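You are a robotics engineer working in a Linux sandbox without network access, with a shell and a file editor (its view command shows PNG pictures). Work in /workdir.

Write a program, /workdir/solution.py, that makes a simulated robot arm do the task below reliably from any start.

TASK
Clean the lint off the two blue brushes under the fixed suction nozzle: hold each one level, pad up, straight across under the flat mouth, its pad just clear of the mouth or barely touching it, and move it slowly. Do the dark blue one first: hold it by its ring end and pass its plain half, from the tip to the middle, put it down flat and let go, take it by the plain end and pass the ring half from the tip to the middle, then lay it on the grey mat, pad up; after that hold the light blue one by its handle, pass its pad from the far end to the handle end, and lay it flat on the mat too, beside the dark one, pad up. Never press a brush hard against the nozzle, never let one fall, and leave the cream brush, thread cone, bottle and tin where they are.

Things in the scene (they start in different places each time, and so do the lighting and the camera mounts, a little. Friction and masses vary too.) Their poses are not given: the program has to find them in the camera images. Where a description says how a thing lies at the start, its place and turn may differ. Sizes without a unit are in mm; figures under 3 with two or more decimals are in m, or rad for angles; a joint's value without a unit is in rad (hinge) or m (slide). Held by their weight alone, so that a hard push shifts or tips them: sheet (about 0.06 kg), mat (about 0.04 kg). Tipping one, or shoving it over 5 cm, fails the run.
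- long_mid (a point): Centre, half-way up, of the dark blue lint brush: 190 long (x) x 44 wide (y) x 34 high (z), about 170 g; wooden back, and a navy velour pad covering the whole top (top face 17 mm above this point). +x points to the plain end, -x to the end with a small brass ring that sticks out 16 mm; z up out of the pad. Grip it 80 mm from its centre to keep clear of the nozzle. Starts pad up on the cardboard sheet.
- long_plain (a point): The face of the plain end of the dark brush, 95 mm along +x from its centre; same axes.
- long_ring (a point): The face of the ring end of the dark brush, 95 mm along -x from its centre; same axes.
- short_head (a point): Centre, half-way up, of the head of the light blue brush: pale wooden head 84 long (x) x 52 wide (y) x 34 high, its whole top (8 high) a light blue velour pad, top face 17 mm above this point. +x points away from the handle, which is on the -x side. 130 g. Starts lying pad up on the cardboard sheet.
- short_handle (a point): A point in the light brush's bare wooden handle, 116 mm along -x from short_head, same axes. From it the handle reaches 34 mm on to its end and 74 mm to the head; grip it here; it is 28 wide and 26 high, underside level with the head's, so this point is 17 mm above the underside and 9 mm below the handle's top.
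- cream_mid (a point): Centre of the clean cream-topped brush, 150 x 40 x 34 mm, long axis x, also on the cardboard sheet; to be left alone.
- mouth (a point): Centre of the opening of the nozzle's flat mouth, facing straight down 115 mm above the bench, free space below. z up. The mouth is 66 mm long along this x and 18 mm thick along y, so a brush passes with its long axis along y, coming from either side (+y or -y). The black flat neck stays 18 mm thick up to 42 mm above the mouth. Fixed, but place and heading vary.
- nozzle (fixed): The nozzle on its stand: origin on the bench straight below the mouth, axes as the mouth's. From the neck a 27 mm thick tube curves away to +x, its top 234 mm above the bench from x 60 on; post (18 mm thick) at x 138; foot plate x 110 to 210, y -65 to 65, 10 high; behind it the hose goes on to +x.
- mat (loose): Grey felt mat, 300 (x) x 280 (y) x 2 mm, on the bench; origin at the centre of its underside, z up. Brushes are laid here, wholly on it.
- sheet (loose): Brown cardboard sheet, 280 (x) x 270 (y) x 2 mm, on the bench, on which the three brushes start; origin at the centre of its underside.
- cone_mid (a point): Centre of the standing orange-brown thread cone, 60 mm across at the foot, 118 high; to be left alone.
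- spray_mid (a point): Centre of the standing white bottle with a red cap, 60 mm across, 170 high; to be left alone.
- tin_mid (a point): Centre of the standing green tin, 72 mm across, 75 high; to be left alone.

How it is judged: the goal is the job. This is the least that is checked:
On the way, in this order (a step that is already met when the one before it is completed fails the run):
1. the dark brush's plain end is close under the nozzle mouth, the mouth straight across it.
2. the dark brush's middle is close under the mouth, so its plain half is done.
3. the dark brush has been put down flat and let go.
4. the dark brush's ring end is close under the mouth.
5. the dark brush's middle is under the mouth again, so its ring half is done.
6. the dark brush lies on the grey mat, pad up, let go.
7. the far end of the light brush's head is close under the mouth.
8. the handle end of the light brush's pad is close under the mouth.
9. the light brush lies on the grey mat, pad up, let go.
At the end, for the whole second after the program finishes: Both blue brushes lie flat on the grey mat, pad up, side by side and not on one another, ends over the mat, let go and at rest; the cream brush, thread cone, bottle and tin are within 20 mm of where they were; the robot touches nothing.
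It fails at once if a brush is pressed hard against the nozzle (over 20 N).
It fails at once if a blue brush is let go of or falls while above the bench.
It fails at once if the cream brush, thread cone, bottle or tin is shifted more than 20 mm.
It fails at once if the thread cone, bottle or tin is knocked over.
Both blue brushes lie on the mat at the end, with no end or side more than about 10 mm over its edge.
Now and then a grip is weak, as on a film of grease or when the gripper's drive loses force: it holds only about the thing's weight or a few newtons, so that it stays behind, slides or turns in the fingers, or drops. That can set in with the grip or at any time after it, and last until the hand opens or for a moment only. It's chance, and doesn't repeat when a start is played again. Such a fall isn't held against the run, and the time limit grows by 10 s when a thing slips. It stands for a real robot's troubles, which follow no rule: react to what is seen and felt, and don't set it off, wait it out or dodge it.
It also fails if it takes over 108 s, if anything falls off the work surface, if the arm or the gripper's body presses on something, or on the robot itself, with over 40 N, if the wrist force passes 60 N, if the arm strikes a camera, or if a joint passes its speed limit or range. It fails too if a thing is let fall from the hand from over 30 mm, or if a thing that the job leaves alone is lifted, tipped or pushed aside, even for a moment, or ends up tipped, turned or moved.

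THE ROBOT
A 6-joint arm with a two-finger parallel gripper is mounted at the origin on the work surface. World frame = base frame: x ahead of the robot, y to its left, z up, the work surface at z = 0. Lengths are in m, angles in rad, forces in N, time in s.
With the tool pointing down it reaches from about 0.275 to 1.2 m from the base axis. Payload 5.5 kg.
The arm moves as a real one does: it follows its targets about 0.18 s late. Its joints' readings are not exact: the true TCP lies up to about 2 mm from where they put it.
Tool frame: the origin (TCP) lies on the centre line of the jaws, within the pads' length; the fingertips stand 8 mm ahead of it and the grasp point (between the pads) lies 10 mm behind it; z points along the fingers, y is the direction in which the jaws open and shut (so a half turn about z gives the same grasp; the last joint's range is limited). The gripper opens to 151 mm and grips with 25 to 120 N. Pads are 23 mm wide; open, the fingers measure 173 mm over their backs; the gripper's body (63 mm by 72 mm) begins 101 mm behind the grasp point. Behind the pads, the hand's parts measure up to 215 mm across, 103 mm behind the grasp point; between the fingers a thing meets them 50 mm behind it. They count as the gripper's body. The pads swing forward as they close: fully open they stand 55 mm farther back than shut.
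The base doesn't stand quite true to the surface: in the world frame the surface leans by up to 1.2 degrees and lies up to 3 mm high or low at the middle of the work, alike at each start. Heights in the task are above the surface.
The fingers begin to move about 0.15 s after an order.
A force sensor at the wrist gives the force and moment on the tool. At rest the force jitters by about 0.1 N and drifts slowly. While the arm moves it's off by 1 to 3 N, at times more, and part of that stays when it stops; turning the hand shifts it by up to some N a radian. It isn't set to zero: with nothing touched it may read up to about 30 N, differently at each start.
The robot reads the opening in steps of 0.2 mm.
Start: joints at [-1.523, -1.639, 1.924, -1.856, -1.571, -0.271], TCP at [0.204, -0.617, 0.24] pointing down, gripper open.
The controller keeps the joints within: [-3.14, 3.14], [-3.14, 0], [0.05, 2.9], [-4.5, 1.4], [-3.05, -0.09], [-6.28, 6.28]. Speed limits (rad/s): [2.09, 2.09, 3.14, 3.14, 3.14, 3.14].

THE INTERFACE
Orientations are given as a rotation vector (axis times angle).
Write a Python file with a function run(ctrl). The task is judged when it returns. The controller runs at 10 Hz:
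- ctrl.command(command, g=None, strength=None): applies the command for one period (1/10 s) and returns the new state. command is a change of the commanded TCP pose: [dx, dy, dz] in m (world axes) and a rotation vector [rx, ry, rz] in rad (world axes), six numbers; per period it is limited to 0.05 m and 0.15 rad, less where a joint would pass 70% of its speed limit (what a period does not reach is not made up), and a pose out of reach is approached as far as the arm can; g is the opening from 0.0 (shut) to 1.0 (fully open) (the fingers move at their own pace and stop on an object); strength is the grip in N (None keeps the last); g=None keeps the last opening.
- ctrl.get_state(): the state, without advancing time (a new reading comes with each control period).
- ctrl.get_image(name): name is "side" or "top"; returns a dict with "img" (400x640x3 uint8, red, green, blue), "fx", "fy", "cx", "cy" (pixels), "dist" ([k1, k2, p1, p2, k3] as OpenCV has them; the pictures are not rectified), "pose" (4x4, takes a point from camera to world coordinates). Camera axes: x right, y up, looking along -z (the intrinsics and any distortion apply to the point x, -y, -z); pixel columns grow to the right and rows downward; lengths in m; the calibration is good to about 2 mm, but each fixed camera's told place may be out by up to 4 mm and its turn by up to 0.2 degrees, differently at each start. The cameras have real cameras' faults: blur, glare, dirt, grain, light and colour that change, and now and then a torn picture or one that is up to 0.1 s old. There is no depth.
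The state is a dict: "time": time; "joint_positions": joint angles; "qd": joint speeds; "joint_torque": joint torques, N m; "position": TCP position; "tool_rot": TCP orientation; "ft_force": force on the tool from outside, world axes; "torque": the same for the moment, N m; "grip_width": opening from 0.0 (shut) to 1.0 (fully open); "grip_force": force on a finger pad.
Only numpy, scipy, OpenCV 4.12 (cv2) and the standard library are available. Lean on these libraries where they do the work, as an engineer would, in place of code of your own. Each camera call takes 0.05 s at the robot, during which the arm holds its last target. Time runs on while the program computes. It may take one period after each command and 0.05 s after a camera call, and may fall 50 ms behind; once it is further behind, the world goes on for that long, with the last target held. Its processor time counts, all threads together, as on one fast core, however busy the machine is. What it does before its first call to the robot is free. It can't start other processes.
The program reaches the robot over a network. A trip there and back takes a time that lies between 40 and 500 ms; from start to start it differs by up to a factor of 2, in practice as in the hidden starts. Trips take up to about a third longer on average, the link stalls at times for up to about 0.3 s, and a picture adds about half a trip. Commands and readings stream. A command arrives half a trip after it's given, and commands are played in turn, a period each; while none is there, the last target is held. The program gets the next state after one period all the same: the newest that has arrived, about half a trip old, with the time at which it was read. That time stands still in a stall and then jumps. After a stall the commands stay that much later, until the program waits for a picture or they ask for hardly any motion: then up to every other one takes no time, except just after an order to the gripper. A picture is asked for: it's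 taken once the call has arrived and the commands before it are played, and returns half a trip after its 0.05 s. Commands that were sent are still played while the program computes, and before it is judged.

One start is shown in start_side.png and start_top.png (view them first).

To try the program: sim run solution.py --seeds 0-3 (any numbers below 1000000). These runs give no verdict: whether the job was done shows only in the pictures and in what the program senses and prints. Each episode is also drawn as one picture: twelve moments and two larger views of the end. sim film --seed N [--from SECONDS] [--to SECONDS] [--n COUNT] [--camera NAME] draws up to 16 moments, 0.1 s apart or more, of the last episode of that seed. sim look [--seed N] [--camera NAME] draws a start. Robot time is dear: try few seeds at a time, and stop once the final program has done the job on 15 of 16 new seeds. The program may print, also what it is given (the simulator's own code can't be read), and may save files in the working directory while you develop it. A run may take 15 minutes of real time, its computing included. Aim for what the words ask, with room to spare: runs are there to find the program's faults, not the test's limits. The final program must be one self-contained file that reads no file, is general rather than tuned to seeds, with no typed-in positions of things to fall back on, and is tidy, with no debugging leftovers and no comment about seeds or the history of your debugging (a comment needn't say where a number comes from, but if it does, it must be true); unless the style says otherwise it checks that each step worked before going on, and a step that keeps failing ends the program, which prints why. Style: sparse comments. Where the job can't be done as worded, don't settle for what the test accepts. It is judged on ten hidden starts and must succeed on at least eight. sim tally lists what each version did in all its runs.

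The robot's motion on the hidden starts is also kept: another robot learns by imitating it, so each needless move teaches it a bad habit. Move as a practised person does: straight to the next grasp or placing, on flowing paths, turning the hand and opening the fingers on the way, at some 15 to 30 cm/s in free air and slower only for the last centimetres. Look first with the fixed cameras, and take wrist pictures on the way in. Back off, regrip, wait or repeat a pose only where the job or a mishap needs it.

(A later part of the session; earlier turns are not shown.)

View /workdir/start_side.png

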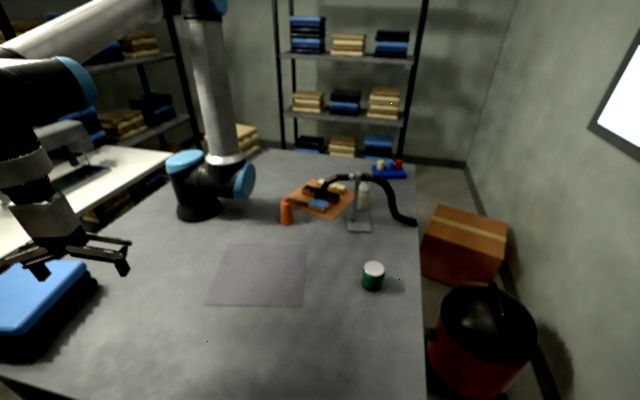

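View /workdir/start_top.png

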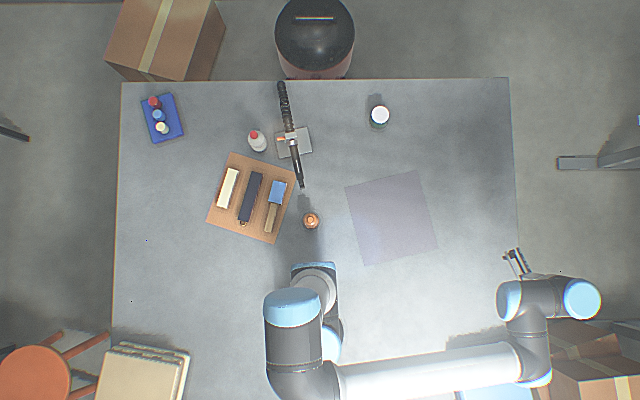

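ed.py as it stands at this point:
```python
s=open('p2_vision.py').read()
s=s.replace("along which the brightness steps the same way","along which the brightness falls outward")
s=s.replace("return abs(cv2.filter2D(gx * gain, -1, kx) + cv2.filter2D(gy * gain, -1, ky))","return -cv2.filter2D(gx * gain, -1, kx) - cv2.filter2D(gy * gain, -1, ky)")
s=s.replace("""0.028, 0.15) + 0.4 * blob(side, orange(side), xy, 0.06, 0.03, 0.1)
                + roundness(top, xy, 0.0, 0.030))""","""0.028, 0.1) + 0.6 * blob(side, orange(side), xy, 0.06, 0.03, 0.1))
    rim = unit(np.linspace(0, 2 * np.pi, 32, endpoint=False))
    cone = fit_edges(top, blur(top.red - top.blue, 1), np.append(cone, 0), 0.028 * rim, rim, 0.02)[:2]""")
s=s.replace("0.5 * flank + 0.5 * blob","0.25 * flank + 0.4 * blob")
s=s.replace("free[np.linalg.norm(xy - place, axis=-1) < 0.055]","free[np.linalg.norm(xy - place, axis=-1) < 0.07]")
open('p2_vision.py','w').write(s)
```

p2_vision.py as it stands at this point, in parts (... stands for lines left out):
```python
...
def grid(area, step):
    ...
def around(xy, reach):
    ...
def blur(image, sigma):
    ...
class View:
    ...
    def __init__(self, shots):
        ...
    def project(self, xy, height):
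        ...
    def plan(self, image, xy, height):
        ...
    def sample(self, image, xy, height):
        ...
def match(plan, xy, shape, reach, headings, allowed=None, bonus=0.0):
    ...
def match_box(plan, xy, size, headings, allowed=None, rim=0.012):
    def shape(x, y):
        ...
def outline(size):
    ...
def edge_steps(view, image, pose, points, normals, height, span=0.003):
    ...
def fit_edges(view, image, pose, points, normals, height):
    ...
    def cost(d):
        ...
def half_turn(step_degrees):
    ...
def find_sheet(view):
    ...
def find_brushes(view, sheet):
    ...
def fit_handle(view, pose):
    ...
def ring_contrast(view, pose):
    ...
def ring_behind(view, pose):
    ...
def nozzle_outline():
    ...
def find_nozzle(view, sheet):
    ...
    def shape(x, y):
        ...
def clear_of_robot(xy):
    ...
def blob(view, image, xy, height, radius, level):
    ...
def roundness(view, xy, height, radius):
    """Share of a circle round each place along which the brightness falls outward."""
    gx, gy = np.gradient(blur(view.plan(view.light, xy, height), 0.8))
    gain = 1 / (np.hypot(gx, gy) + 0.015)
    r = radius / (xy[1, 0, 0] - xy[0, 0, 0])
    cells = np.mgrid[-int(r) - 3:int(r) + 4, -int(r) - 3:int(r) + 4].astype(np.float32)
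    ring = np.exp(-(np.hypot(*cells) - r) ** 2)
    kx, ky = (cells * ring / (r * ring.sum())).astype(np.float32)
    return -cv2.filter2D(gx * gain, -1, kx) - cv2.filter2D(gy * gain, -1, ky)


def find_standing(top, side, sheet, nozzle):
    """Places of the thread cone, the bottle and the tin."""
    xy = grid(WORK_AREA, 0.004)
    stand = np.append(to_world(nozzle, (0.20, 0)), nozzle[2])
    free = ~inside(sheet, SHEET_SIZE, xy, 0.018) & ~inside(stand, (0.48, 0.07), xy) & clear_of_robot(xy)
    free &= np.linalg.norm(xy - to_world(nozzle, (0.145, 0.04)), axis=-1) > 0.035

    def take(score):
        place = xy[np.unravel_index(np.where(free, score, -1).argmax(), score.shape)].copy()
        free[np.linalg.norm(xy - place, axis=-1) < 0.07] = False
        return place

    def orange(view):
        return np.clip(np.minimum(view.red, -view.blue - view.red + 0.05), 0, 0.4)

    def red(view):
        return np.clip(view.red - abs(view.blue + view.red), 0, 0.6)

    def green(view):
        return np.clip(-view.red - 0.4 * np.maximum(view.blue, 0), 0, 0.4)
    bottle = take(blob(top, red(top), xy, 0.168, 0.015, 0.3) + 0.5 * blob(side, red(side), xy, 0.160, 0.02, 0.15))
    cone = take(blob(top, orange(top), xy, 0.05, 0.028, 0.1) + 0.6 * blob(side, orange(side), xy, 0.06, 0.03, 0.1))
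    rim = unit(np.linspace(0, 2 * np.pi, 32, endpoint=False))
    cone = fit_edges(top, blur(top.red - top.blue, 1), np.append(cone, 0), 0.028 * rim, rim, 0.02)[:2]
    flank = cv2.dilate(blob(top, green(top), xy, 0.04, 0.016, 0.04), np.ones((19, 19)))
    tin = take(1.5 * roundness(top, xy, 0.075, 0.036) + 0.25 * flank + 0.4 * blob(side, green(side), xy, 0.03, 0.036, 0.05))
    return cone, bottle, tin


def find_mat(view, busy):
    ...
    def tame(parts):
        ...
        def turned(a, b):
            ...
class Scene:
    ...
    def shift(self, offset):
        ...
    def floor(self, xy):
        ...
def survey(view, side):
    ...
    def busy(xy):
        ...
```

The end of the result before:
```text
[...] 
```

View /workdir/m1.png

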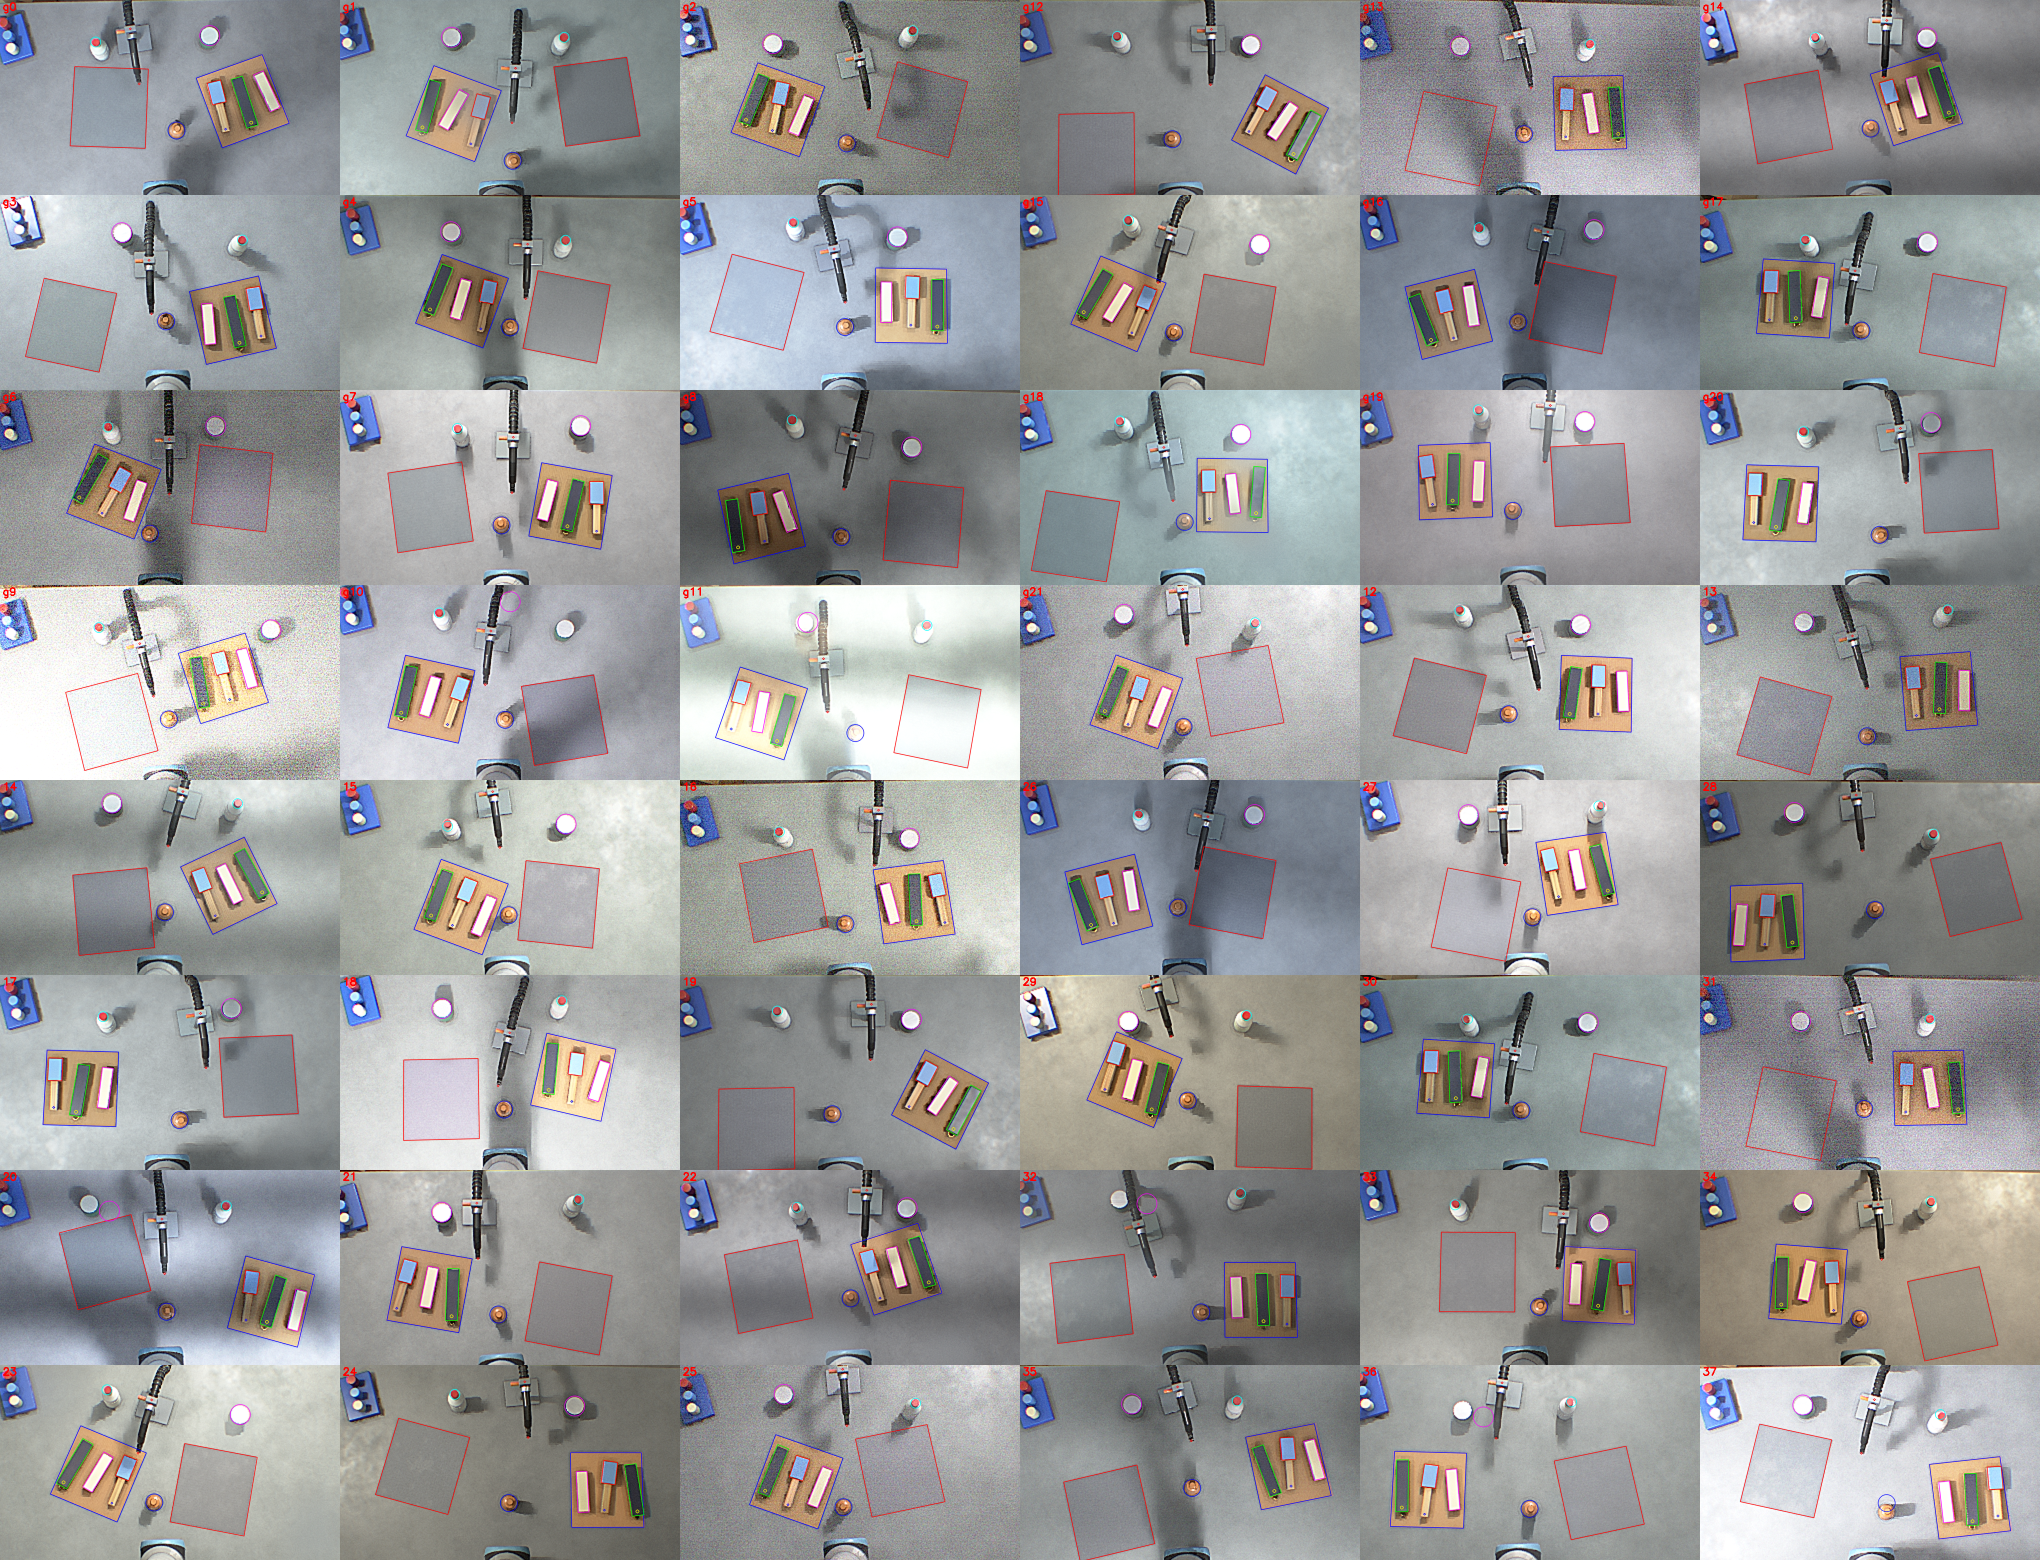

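```bash
cd /workdir; cat > ed.py <<'E'
s=open('p2_vision.py').read()
s=s.replace("np.hypot(gx, gy) + 0.015","np.hypot(gx, gy) + 0.04")
s=s.replace("""    tin = take(1.5 * roundness(top, xy, 0.075, 0.036) + 0.25 * flank + 0.4 * blob(side, green(side), xy, 0.03, 0.036, 0.05))""",
"""    lid = np.clip(top.plan(blur(top.light, 3), xy, 0.075) - top.plan(blur(top.light, 20), xy, 0.075), -0.1, 0.25)
    tin = take(1.5 * roundness(top, xy, 0.075, 0.036) + lid + 0.3 * flank
               + 0.5 * blob(side, green(side), xy, 0.03, 0.036, 0.05))""")
s=s.replace("""    rim = unit(""","""    patch = blur(top.plan(np.clip(top.red - top.blue, 0, 1), xy, 0.04), 3.5)
    cone = xy[np.unravel_index(np.where(np.linalg.norm(xy - cone, axis=-1) < 0.025, patch, -1).argmax(), patch.shape)]
    rim = unit(""")
s=s.replace("~inside(stand, (0.48, 0.07), xy)","~inside(stand, (0.48, 0.06), xy)")
open('p2_vision.py','w').write(s)
E
python3 ed.py; python3 tv.py >/dev/null; python3 -c "
import cv2,numpy as np
L=[cv2.resize(cv2.imread(f'v{i}.png'),None,fx=.5,fy=.5,interpolation=cv2.INTER_AREA) for i in range(5)]
cv2.imwrite('m1.png',np.vstack([np.hstack(L[:2]),np.hstack(L[2:4])]))"
cat > ex_common.py <<'E'
import pickle,os
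class R:
    def __init__(s,c):
        s.c=c; st=c.get_state(); s.p=st['position'].copy(); s.R=Rotation.from_rotvec(st['tool_rot']); s.log=[]; s.tag=''; s.imgs=[]
        s.yaw=float(np.arctan2(*s.R.as_matrix()[[1,0],0])); s.st=st
    def step(s,p,yaw,g=None,f=None):
        Rn=Rotation.from_euler('z',yaw)*Rotation.from_euler('x',np.pi)
        s.st=s.c.command(np.r_[p-s.p,(Rn*s.R.inv()).as_rotvec()],g,f); s.p=np.array(p,float); s.R=Rn; s.yaw=yaw
        s.log.append(dict(s.st,cp=s.p.copy(),cy=yaw,tag=s.tag)); return s.st
    def wait(s,n,g=None,f=None):
        for i in range(n): s.step(s.p,s.yaw,g,f)
    def go(s,p,yaw=None,g=None,v=.3):
        p=np.array(p,float); yaw=s.yaw if yaw is None else yaw; p0,y0=s.p.copy(),s.yaw
        n=int(max(np.linalg.norm(p-p0)/v*1.5,abs(yaw-y0)/1.2*1.5,.5)*10)
        for i in range(1,n+1):
            t=i/n; t=t*t*(3-2*t); s.step(p0+(p-p0)*t,y0+(yaw-y0)*t,g)
    def F(s,n=3): return np.mean([l['ft_force'] for l in s.log[-n:]],0)
    def touch(s,d,v,thr,mx):
        s.wait(6); f0=s.F(); d=np.array(d,float)
        for i in range(int(mx/v*10)):
            st=s.step(s.p+d*v/10,s.yaw)
            if -(st['ft_force']-f0)@d>thr: break
        z=st['position'].copy()
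        s.step(s.p-d*.001,s.yaw); return z
    def pic(s,n='top'): s.imgs.append((s.tag,len(s.log),n,s.c.get_image(n)))
    def save(s,name,**k): pickle.dump(dict(log=s.log,imgs=s.imgs,**k),open('/workdir/data/%s_%d.pkl'%(name,os.getpid()),'wb'))
E
cat > ex1_body.py <<'E'
def run(c):
    r=R(c); print(r.yaw)
    # seed 0: free bench spots
    pts=[(.35,-.5),(.72,-.52),(.36,-.16),(.56,-.1),(.33,.15),(.35,.45),(.68,.42)]
    out=[]
    try:
      for i,p in enumerate(pts):
        r.tag='go'
        if i in(3,4): r.go([*r.p[:2],.16]); 
        if i==3: continue
        r.go([*p,.16 if i in (4,) else max(r.p[2],.06)],g=0)
        if len(out)>=3:
            A=np.array(out); k=np.linalg.lstsq(np.c_[np.ones(len(A)),A[:,:2]],A[:,2],rcond=None)[0]; z=k@[1,*p]+.004
        else: z=.022
        r.go([*p,z]); r.tag='t%d'%i
        q=r.touch([0,0,-1],.003,1.5,.03); print(i,q,r.st['time']); out.append(q)
        if i==2:
            for w in (.028,.044,.08):
                r.go([*p,q[2]+.003]); r.wait(6,g=w/.151); r.tag='w%g'%w
                q=r.touch([0,0,-1],.003,1.5,.03); print('w',w,r.st['grip_width'],q)
        r.go([*p,.07])
    finally: r.save('ex1')
E
cat p1_head.py ex_common.py ex1_body.py > ex1.py; sim run ex1.py --seeds 0
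```

View /workdir/m1.png

```text
seed 0: stopped at 25.59 s: the force at the wrist passed 60 N (25.59 s)
  peaks (forces smoothed over 0.04 s; joint_speed as a share of its limit): {'wrist_N': 60.85, 'joint_speed': 0.25}
  printed:
    -1.251961450760907
    0 [ 0.35003192 -0.50006161  0.01820988] 4.2083
    1 [ 0.72004155 -0.52004032  0.01679124] 9.9083
    2 [ 0.36007408 -0.16007833  0.01255882] 17.7
    w 0.028 0.18583554376657827 [ 0.36004429 -0.16009037  0.01140886]
    w 0.044 0.2910875331564987 [ 0.36000931 -0.16003289  0.00953478]
seed 0 drawn, picture: /workdir/pics/film_23_0.png
1 run
```

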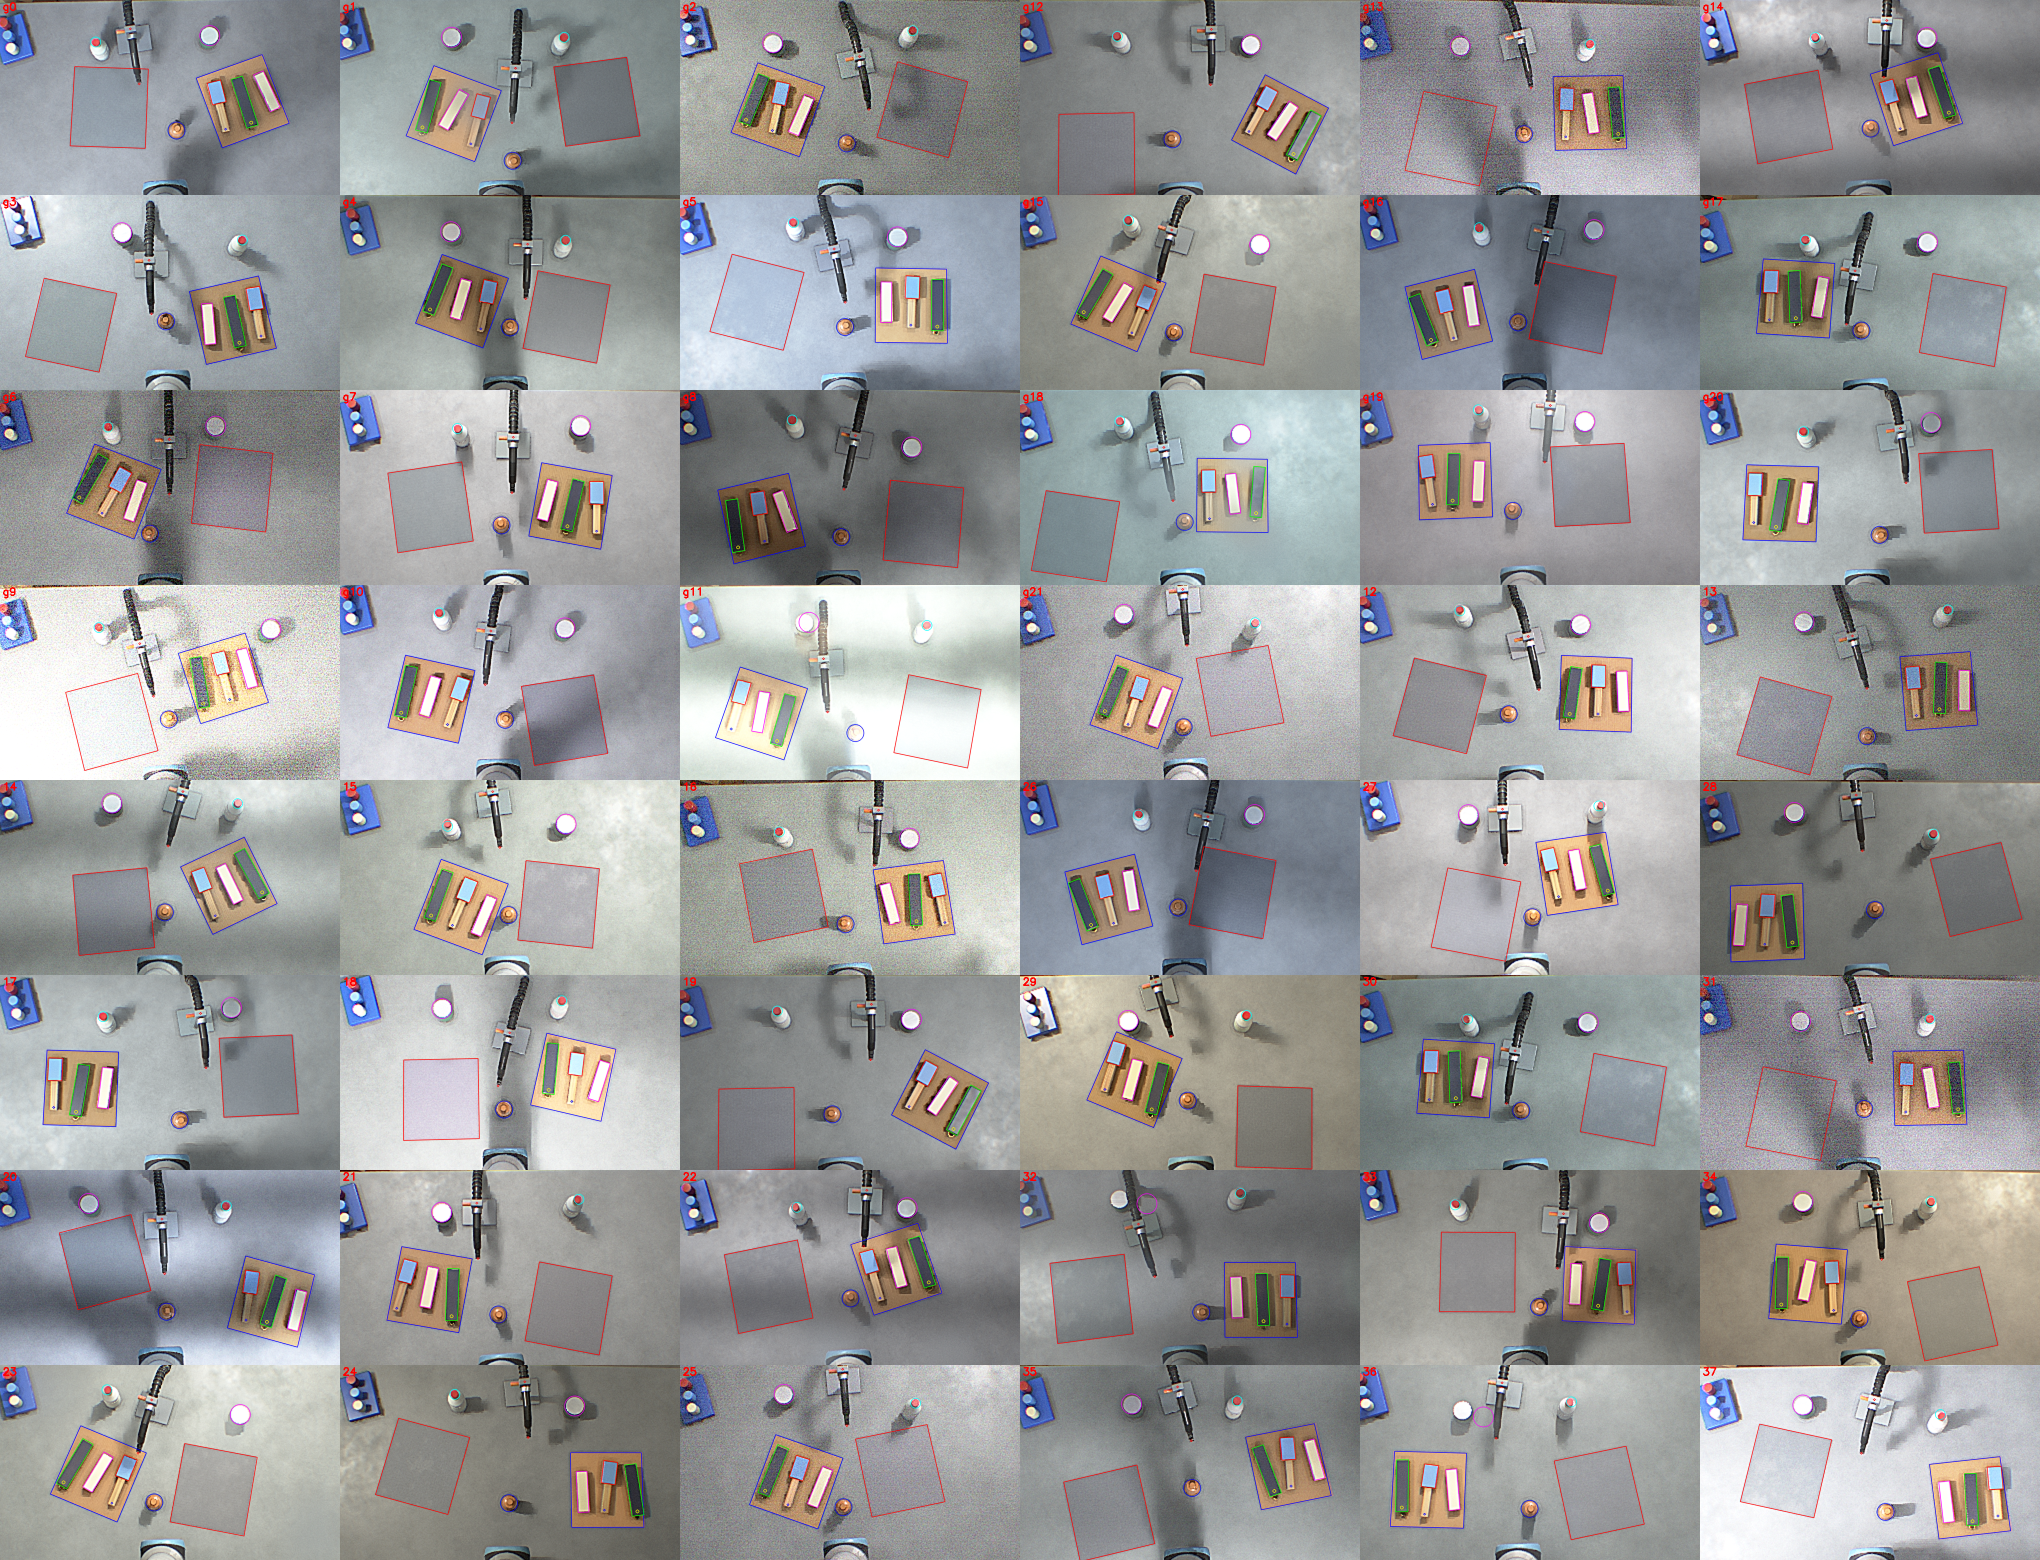

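```bash
cd /workdir; ls data/ex1*; python3 -c "
import pickle,glob,numpy as np
np.set_printoptions(precision=3,suppress=True,linewidth=200)
L=pickle.load(open(glob.glob('data/ex1*')[0],'rb'))['log']
for l in L[:60]+L[165:]: print('%.2f'%l['time'],l['tag'],'%.2f %.2f'%(l['cp'][2]*1e3,l['position'][2]*1e3),l['ft_force'],l['torque'],'%.1f %.1f'%(l['grip_width']*151,l['grip_force']))
"
```

```text
data/ex1_10703.pkl
0.00 go 239.99 239.99 [  7.566  14.686 -24.608] [ 0.494 -0.022  0.14 ] 151.0 0.0
0.10 go 239.99 240.00 [  7.551  14.572 -24.549] [ 0.496 -0.019  0.149] 151.0 0.0
0.20 go 239.99 240.02 [  6.573  14.463 -24.808] [0.427 0.083 0.141] 151.0 0.0
0.27 go 239.99 240.03 [  6.416  13.404 -24.652] [0.318 0.159 0.143] 149.7 0.0
0.40 go 239.99 239.96 [  5.673  13.749 -24.144] [0.324 0.185 0.127] 134.6 0.0
0.51 go 239.99 239.99 [  6.155  14.481 -24.857] [0.39  0.134 0.138] 117.5 0.0
0.60 go 239.99 240.02 [  5.909  13.82  -24.709] [0.382 0.127 0.14 ] 100.1 0.0
0.69 go 239.99 240.00 [  6.195  14.838 -24.935] [0.442 0.041 0.141] 81.9 0.0
0.79 go 239.99 240.01 [  7.195  15.321 -25.488] [ 0.515 -0.058  0.138] 65.8 0.0
0.92 go 233.88 240.05 [  8.061  14.914 -25.761] [ 0.594 -0.161  0.139] 45.9 0.0
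1.01 go 217.32 240.07 [  9.136  15.993 -25.152] [ 0.667 -0.233  0.135] 31.3 0.0
1.10 go 192.90 239.96 [  8.648  15.704 -24.456] [ 0.675 -0.224  0.142] 16.6 0.0
1.20 go 163.26 237.52 [  8.543  15.878 -23.606] [ 0.613 -0.129  0.138] 1.0 0.0
1.31 go 130.99 227.71 [  6.69   15.35  -23.153] [ 0.537 -0.054  0.135] 0.0 0.0
1.39 go 98.73 213.85 [  7.448  15.512 -23.641] [ 0.518 -0.033  0.141] 0.0 0.0
1.48 go 69.09 192.95 [  7.679  15.12  -23.213] [ 0.512 -0.009  0.141] 0.0 0.0
1.59 go 44.67 162.65 [  7.166  15.565 -23.602] [ 0.503 -0.016  0.137] 0.0 0.0
1.70 go 28.10 129.21 [  7.475  14.775 -24.782] [ 0.499 -0.007  0.142] 0.0 0.0
1.81 go 22.00 95.97 [  7.221  15.264 -25.851] [ 0.496 -0.019  0.132] 0.0 0.0
1.91 t0 22.00 68.26 [  7.897  14.366 -25.686] [ 0.501 -0.024  0.13 ] -0.0 0.0
2.01 t0 22.00 46.20 [  7.803  14.448 -26.2  ] [ 0.493 -0.012  0.143] 0.0 0.0
2.12 t0 22.00 31.29 [  7.056  14.721 -25.667] [ 0.491 -0.01   0.147] 0.0 0.0
2.21 t0 22.00 25.53 [  6.649  14.996 -25.302] [ 0.515 -0.009  0.14 ] 0.0 0.0
2.30 t0 22.00 23.27 [  7.139  15.185 -24.789] [ 0.497 -0.005  0.141] -0.0 0.0
2.41 t0 22.00 22.42 [  7.509  14.812 -25.029] [ 0.505 -0.011  0.143] 0.0 0.0
2.51 t0 21.70 22.16 [  7.186  14.803 -24.915] [ 0.494 -0.008  0.14 ] 0.0 0.0
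2.61 t0 21.40 22.12 [  7.604  14.776 -24.861] [ 0.501 -0.02   0.148] -0.0 0.0
2.70 t0 21.10 22.05 [  7.515  14.994 -24.804] [ 0.506 -0.011  0.143] 0.0 0.0
2.79 t0 20.80 21.92 [  7.507  15.005 -24.779] [ 0.504 -0.02   0.14 ] 0.0 0.0
2.91 t0 20.50 21.64 [  7.536  14.542 -24.64 ] [ 0.495 -0.014  0.147] -0.0 0.0
3.01 t0 20.20 21.37 [  7.505  14.72  -24.547] [ 0.497 -0.02   0.135] 0.0 0.0
3.11 t0 19.90 21.08 [  7.834  15.182 -24.704] [ 0.501 -0.016  0.146] 0.0 0.0
3.21 t0 19.60 20.82 [  7.584  14.71  -24.946] [ 0.507 -0.017  0.145] 0.0 0.0
3.31 t0 19.30 20.50 [  7.697  14.701 -24.901] [ 0.494 -0.026  0.139] -0.0 0.0
3.40 t0 19.00 20.22 [  7.524  14.693 -24.612] [ 0.493 -0.028  0.142] 0.0 0.0
3.51 t0 18.70 19.89 [  7.519  14.899 -24.77 ] [ 0.499 -0.022  0.143] 0.0 0.0
3.60 t0 18.40 19.61 [  7.215  14.926 -24.777] [ 0.503 -0.01   0.146] -0.0 0.0
3.71 t0 18.10 19.30 [  7.363  14.73  -24.874] [ 0.504 -0.017  0.147] 0.0 0.0
3.81 t0 17.80 19.00 [  7.322  14.702 -25.059] [ 0.505 -0.012  0.145] 0.0 0.0
3.91 t0 17.50 18.68 [  7.589  14.948 -24.827] [ 0.5   -0.009  0.143] 0.0 0.0
3.98 t0 17.20 18.46 [  7.382  14.794 -24.572] [ 0.503 -0.011  0.137] -0.0 0.0
4.10 t0 16.90 18.21 [  5.873  18.099 -17.406] [1.769 0.565 0.133] 0.0 3.6
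4.21 t0 17.90 18.11 [ 3.819 23.273 -7.601] [3.74  1.411 0.121] 0.0 8.6
4.31 t0 23.32 18.06 [ 1.983 28.079  1.259] [5.584 2.196 0.108] 0.0 13.2
4.41 t0 36.24 17.98 [ 0.77  31.229  7.094] [6.755 2.707 0.106] 0.0 16.0
4.50 t0 51.66 18.17 [  4.842  21.052 -14.015] [2.872 1.091 0.119] 0.0 5.4
4.59 t0 64.58 19.83 [  7.708  14.88  -26.032] [ 0.503 -0.017  0.139] 0.0 0.0
4.70 t0 70.00 27.05 [  7.258  14.472 -25.412] [ 0.512 -0.012  0.151] -0.0 0.0
4.81 go 70.00 39.65 [  7.28   14.193 -25.11 ] [ 0.502 -0.01   0.147] 0.0 0.0
4.90 go 70.00 51.63 [  7.853  14.489 -23.973] [ 0.502 -0.022  0.142] 0.0 0.0
5.01 go 70.00 62.47 [  7.565  14.48  -23.78 ] [0.5   0.042 0.145] 0.0 0.0
5.11 go 70.00 67.37 [  6.136  14.652 -24.357] [0.511 0.133 0.142] 0.0 0.0
5.21 go 70.00 69.14 [  6.474  14.31  -24.81 ] [0.519 0.162 0.143] 0.0 0.0
5.31 go 70.00 69.73 [  6.85   14.338 -25.443] [0.515 0.146 0.137] 0.0 0.0
5.40 go 70.00 69.98 [  5.97   15.406 -25.7  ] [0.508 0.14  0.145] 0.0 0.0
5.50 go 70.00 70.14 [  5.924  14.308 -24.683] [0.511 0.113 0.14 ] 0.0 0.0
5.58 go 70.00 70.26 [  6.277  14.787 -24.141] [0.498 0.093 0.147] 0.0 0.0
5.71 go 70.00 70.35 [  7.557  13.761 -23.868] [0.509 0.045 0.138] 0.0 0.0
5.81 go 70.00 70.40 [  7.706  14.749 -24.281] [0.512 0.042 0.14 ] 0.0 0.0
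5.89 go 70.00 70.46 [  7.196  13.647 -23.794] [0.509 0.009 0.146] 0.0 0.0
16.51 t2 14.50 15.70 [  7.466  15.024 -24.591] [ 0.506 -0.03   0.14 ] 0.0 0.0
16.61 t2 14.20 15.38 [  7.634  14.978 -24.765] [ 0.503 -0.013  0.134] 0.0 0.0
16.71 t2 13.90 15.09 [  7.585  15.117 -24.454] [ 0.504 -0.019  0.143] 0.0 0.0
16.81 t2 13.60 14.78 [  7.271  15.17  -24.696] [ 0.508 -0.022  0.14 ] 0.0 0.0
16.91 t2 13.30 14.47 [  7.75   14.776 -24.519] [ 0.498 -0.021  0.138] 0.0 0.0
17.00 t2 13.00 14.22 [  7.535  14.695 -24.495] [ 0.5   -0.016  0.137] 0.0 0.0
17.12 t2 12.70 13.89 [  7.611  14.887 -24.312] [ 0.504 -0.02   0.152] 0.0 0.0
17.21 t2 12.40 13.59 [  7.685  14.829 -24.71 ] [ 0.507 -0.017  0.144] 0.0 0.0
17.31 t2 12.10 13.30 [  7.302  14.728 -24.674] [ 0.494 -0.021  0.141] 0.0 0.0
17.41 t2 11.80 13.00 [  7.713  14.707 -24.744] [ 0.499 -0.015  0.138] 0.0 0.0
17.50 t2 11.50 12.70 [  7.264  14.498 -24.373] [0.494 0.004 0.146] 0.0 0.2
17.60 t2 11.20 12.56 [  2.975  19.801 -11.478] [2.541 1.757 0.11 ] 0.0 6.8
17.70 t2 12.20 12.46 [-2.033 26.087  2.697] [4.897 3.792 0.079] 0.0 13.8
17.80 t2 12.55 12.40 [-7.347 32.65  17.353] [7.318 5.913 0.061] 0.0 21.2
17.91 t2 13.38 12.34 [-11.681  37.286  28.155] [9.216 7.624 0.061] 0.0 26.6
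18.01 t2 14.38 12.47 [-4.89  28.844  7.946] [5.963 4.907 0.072] 0.0 16.3
18.11 t2 15.21 12.55 [  2.612  20.118 -12.989] [2.538 1.927 0.103] 0.0 5.9
18.21 t2 15.56 12.90 [  7.058  14.654 -25.009] [ 0.501 -0.018  0.139] 0.0 0.0
18.31 t2 15.56 13.63 [  7.447  14.391 -24.472] [ 0.493 -0.013  0.133] 0.0 0.0
18.40 t2 15.56 14.38 [  7.653  14.609 -24.672] [ 0.507 -0.017  0.143] 0.0 0.0
18.52 t2 15.56 15.13 [  7.531  14.548 -24.462] [ 0.493 -0.023  0.14 ] 0.0 0.0
18.61 t2 15.56 15.44 [  7.342  14.519 -24.503] [ 0.502 -0.021  0.141] 3.7 0.0
18.70 t2 15.56 15.54 [  7.672  14.65  -24.563] [ 0.499 -0.014  0.147] 18.4 0.0
18.81 t2 15.56 15.58 [  7.617  14.704 -24.443] [ 0.504 -0.015  0.138] 28.1 0.0
18.90 w0.028 15.56 15.58 [  7.481  14.635 -24.786] [ 0.492 -0.023  0.137] 28.1 0.0
19.00 w0.028 15.56 15.58 [  7.407  14.419 -24.55 ] [ 0.499 -0.028  0.139] 28.1 0.0
19.11 w0.028 15.56 15.56 [  7.571  14.518 -24.461] [ 0.495 -0.024  0.142] 28.1 0.0
19.20 w0.028 15.56 15.58 [  7.694  14.47  -24.626] [ 0.487 -0.021  0.148] 28.1 0.0
19.31 w0.028 15.56 15.58 [  7.582  14.661 -24.633] [ 0.495 -0.009  0.142] 28.1 0.0
19.41 w0.028 15.56 15.60 [  7.429  14.748 -24.463] [ 0.495 -0.019  0.136] 28.1 0.0
19.50 w0.028 15.26 15.58 [  7.398  14.651 -24.604] [ 0.502 -0.01   0.143] 28.1 0.0
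19.60 w0.028 14.96 15.57 [  7.614  14.682 -24.54 ] [ 0.497 -0.022  0.146] 28.1 0.0
19.69 w0.028 14.66 15.58 [  7.684  14.607 -24.601] [ 0.487 -0.022  0.139] 28.1 0.0
19.80 w0.028 14.36 15.48 [  7.554  14.989 -24.566] [ 0.499 -0.013  0.135] 28.1 0.0
19.91 w0.028 14.06 15.19 [  7.507  14.646 -24.661] [ 0.505 -0.018  0.139] 28.1 0.0
20.02 w0.028 13.76 14.95 [  7.519  14.883 -24.677] [ 0.501 -0.011  0.136] 28.1 0.0
20.11 w0.028 13.46 14.68 [  7.799  14.639 -24.522] [ 0.508 -0.018  0.142] 28.1 0.0
20.22 w0.028 13.16 14.30 [  7.405  14.8   -24.439] [ 0.507 -0.019  0.146] 28.1 0.0
20.31 w0.028 12.86 14.08 [  7.426  15.059 -24.633] [ 0.501 -0.017  0.135] 28.1 0.0
20.40 w0.028 12.56 13.76 [  7.378  14.694 -24.549] [ 0.502 -0.023  0.13 ] 28.1 0.0
20.51 w0.028 12.26 13.46 [  7.711  14.788 -24.712] [ 0.498 -0.025  0.14 ] 28.1 0.0
20.60 w0.028 11.96 13.18 [  7.894  14.69  -24.55 ] [ 0.507 -0.028  0.143] 28.1 0.0
20.69 w0.028 11.66 12.90 [  7.959  14.748 -24.43 ] [ 0.512 -0.028  0.137] 28.1 0.0
20.81 w0.028 11.36 12.54 [  7.438  14.813 -24.591] [ 0.501 -0.025  0.134] 28.1 0.0
20.91 w0.028 11.06 12.25 [  7.587  14.878 -24.627] [ 0.509 -0.023  0.141] 28.1 0.0
21.02 w0.028 10.76 11.92 [  7.378  14.997 -24.41 ] [ 0.509 -0.025  0.142] 28.1 0.0
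21.11 w0.028 10.46 11.65 [  7.648  14.694 -24.325] [ 0.504 -0.017  0.138] 28.1 0.0
21.21 w0.028 10.16 11.41 [  5.668  17.058 -18.377] [1.32  0.791 0.091] 28.1 3.1
21.31 w0.028 11.16 11.28 [ 1.307 22.501 -5.83 ] [ 3.328  2.695 -0.052] 28.1 9.5
21.40 w0.028 11.50 11.22 [-2.59  27.95   6.731] [ 5.287  4.559 -0.164] 28.1 15.6
21.50 w0.028 12.30 11.12 [-6.675 32.628 17.506] [ 7.13   6.309 -0.264] 28.1 21.2
21.61 w0.028 13.26 11.23 [-0.857 25.421 -1.143] [ 4.373  3.672 -0.117] 28.1 11.8
21.71 w0.028 14.07 11.43 [  5.146  17.934 -18.64 ] [1.6   1.016 0.062] 28.1 3.1
21.81 w0.028 14.41 11.80 [  7.601  15.058 -24.692] [ 0.511 -0.023  0.138] 28.1 0.0
21.91 w0.028 14.41 12.53 [  7.592  14.873 -24.267] [ 0.505 -0.017  0.141] 28.1 0.0
22.01 w0.028 14.41 13.31 [  7.519  15.094 -24.454] [ 0.507 -0.023  0.137] 28.1 0.0
22.11 w0.028 14.41 13.95 [  7.569  14.852 -24.594] [ 0.514 -0.017  0.143] 28.1 0.0
22.15 w0.028 14.41 14.13 [  7.277  15.066 -24.639] [ 0.504 -0.027  0.142] 28.1 0.0
22.15 w0.028 14.41 14.13 [  7.277  15.066 -24.639] [ 0.504 -0.027  0.142] 28.1 0.0
22.41 w0.028 14.41 14.43 [  7.679  15.028 -24.679] [ 0.511 -0.014  0.14 ] 44.0 0.0
22.50 w0.044 14.41 14.40 [  7.569  15.049 -24.69 ] [ 0.513 -0.012  0.146] 44.0 0.0
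22.60 w0.044 14.41 14.44 [  7.486  15.092 -24.695] [ 0.516 -0.024  0.143] 44.0 0.0
22.71 w0.044 14.41 14.44 [  7.764  15.103 -24.596] [ 0.506 -0.019  0.136] 44.0 0.0
22.82 w0.044 14.41 14.45 [  7.678  15.206 -24.946] [ 0.517 -0.019  0.144] 44.0 0.0
22.91 w0.044 14.41 14.44 [  7.366  15.163 -24.747] [ 0.505 -0.017  0.141] 44.0 0.0
23.01 w0.044 14.41 14.45 [  7.445  15.159 -24.583] [ 0.513 -0.013  0.138] 44.0 0.0
23.10 w0.044 14.11 14.44 [  7.488  15.131 -24.692] [ 0.505 -0.018  0.141] 44.0 0.0
23.21 w0.044 13.81 14.43 [  7.589  14.999 -24.737] [ 0.506 -0.014  0.144] 44.0 0.0
23.30 w0.044 13.51 14.44 [  7.537  15.095 -24.604] [ 0.516 -0.012  0.139] 44.0 0.0
23.39 w0.044 13.21 14.36 [  7.397  15.045 -24.833] [ 0.503 -0.019  0.144] 44.0 0.0
23.50 w0.044 12.91 14.16 [  7.609  15.11  -24.657] [ 0.516 -0.027  0.147] 44.0 0.0
23.61 w0.044 12.61 13.87 [  7.571  14.942 -24.719] [ 0.507 -0.013  0.14 ] 44.0 0.0
23.70 w0.044 12.31 13.62 [  7.39   14.762 -24.315] [ 0.497 -0.011  0.138] 44.0 0.0
23.81 w0.044 12.01 13.25 [  7.456  14.86  -24.572] [ 0.501 -0.019  0.146] 44.0 0.0
23.91 w0.044 11.71 12.95 [  7.721  14.643 -24.587] [ 0.501 -0.012  0.144] 44.0 0.0
24.01 w0.044 11.41 12.66 [  7.159  14.752 -24.49 ] [ 0.507 -0.01   0.139] 44.0 0.0
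24.06 w0.044 11.11 12.55 [  7.481  14.794 -24.935] [ 0.502 -0.014  0.135] 44.0 0.0
24.06 w0.044 10.81 12.55 [  7.481  14.794 -24.935] [ 0.502 -0.014  0.135] 44.0 0.0
24.31 w0.044 10.51 11.77 [  7.527  14.628 -24.756] [ 0.509 -0.013  0.139] 44.0 0.0
24.40 w0.044 10.21 11.58 [  7.639  14.609 -24.701] [ 0.495 -0.018  0.143] 44.0 0.0
24.50 w0.044 9.91 11.45 [  7.563  14.511 -24.637] [ 0.508 -0.021  0.144] 44.0 0.0
24.62 w0.044 9.61 11.27 [  7.622  15.049 -24.557] [ 0.496 -0.026  0.143] 44.0 0.0
24.68 w0.044 9.31 11.05 [  7.449  15.01  -24.469] [ 0.507 -0.016  0.14 ] 44.0 0.0
24.81 w0.044 9.01 10.69 [  7.129  14.956 -24.486] [ 0.51  -0.008  0.149] 44.0 0.0
24.91 w0.044 8.71 10.39 [  7.171  14.95  -24.457] [ 0.507 -0.02   0.138] 44.0 0.0
25.01 w0.044 8.41 10.09 [  7.167  14.785 -24.394] [ 0.5   -0.014  0.139] 44.0 0.0
25.11 w0.044 8.11 9.80 [  7.395  14.837 -24.879] [ 0.498 -0.017  0.146] 44.0 0.0
25.21 w0.044 7.81 9.53 [  5.568  17.594 -17.438] [1.435 0.905 0.051] 44.0 3.5
25.31 w0.044 8.81 9.44 [ 1.535 22.898 -4.719] [ 3.44   2.842 -0.137] 44.0 9.9
25.40 w0.044 9.20 9.35 [-2.462 28.04   7.203] [ 5.392  4.711 -0.308] 44.0 16.0
```

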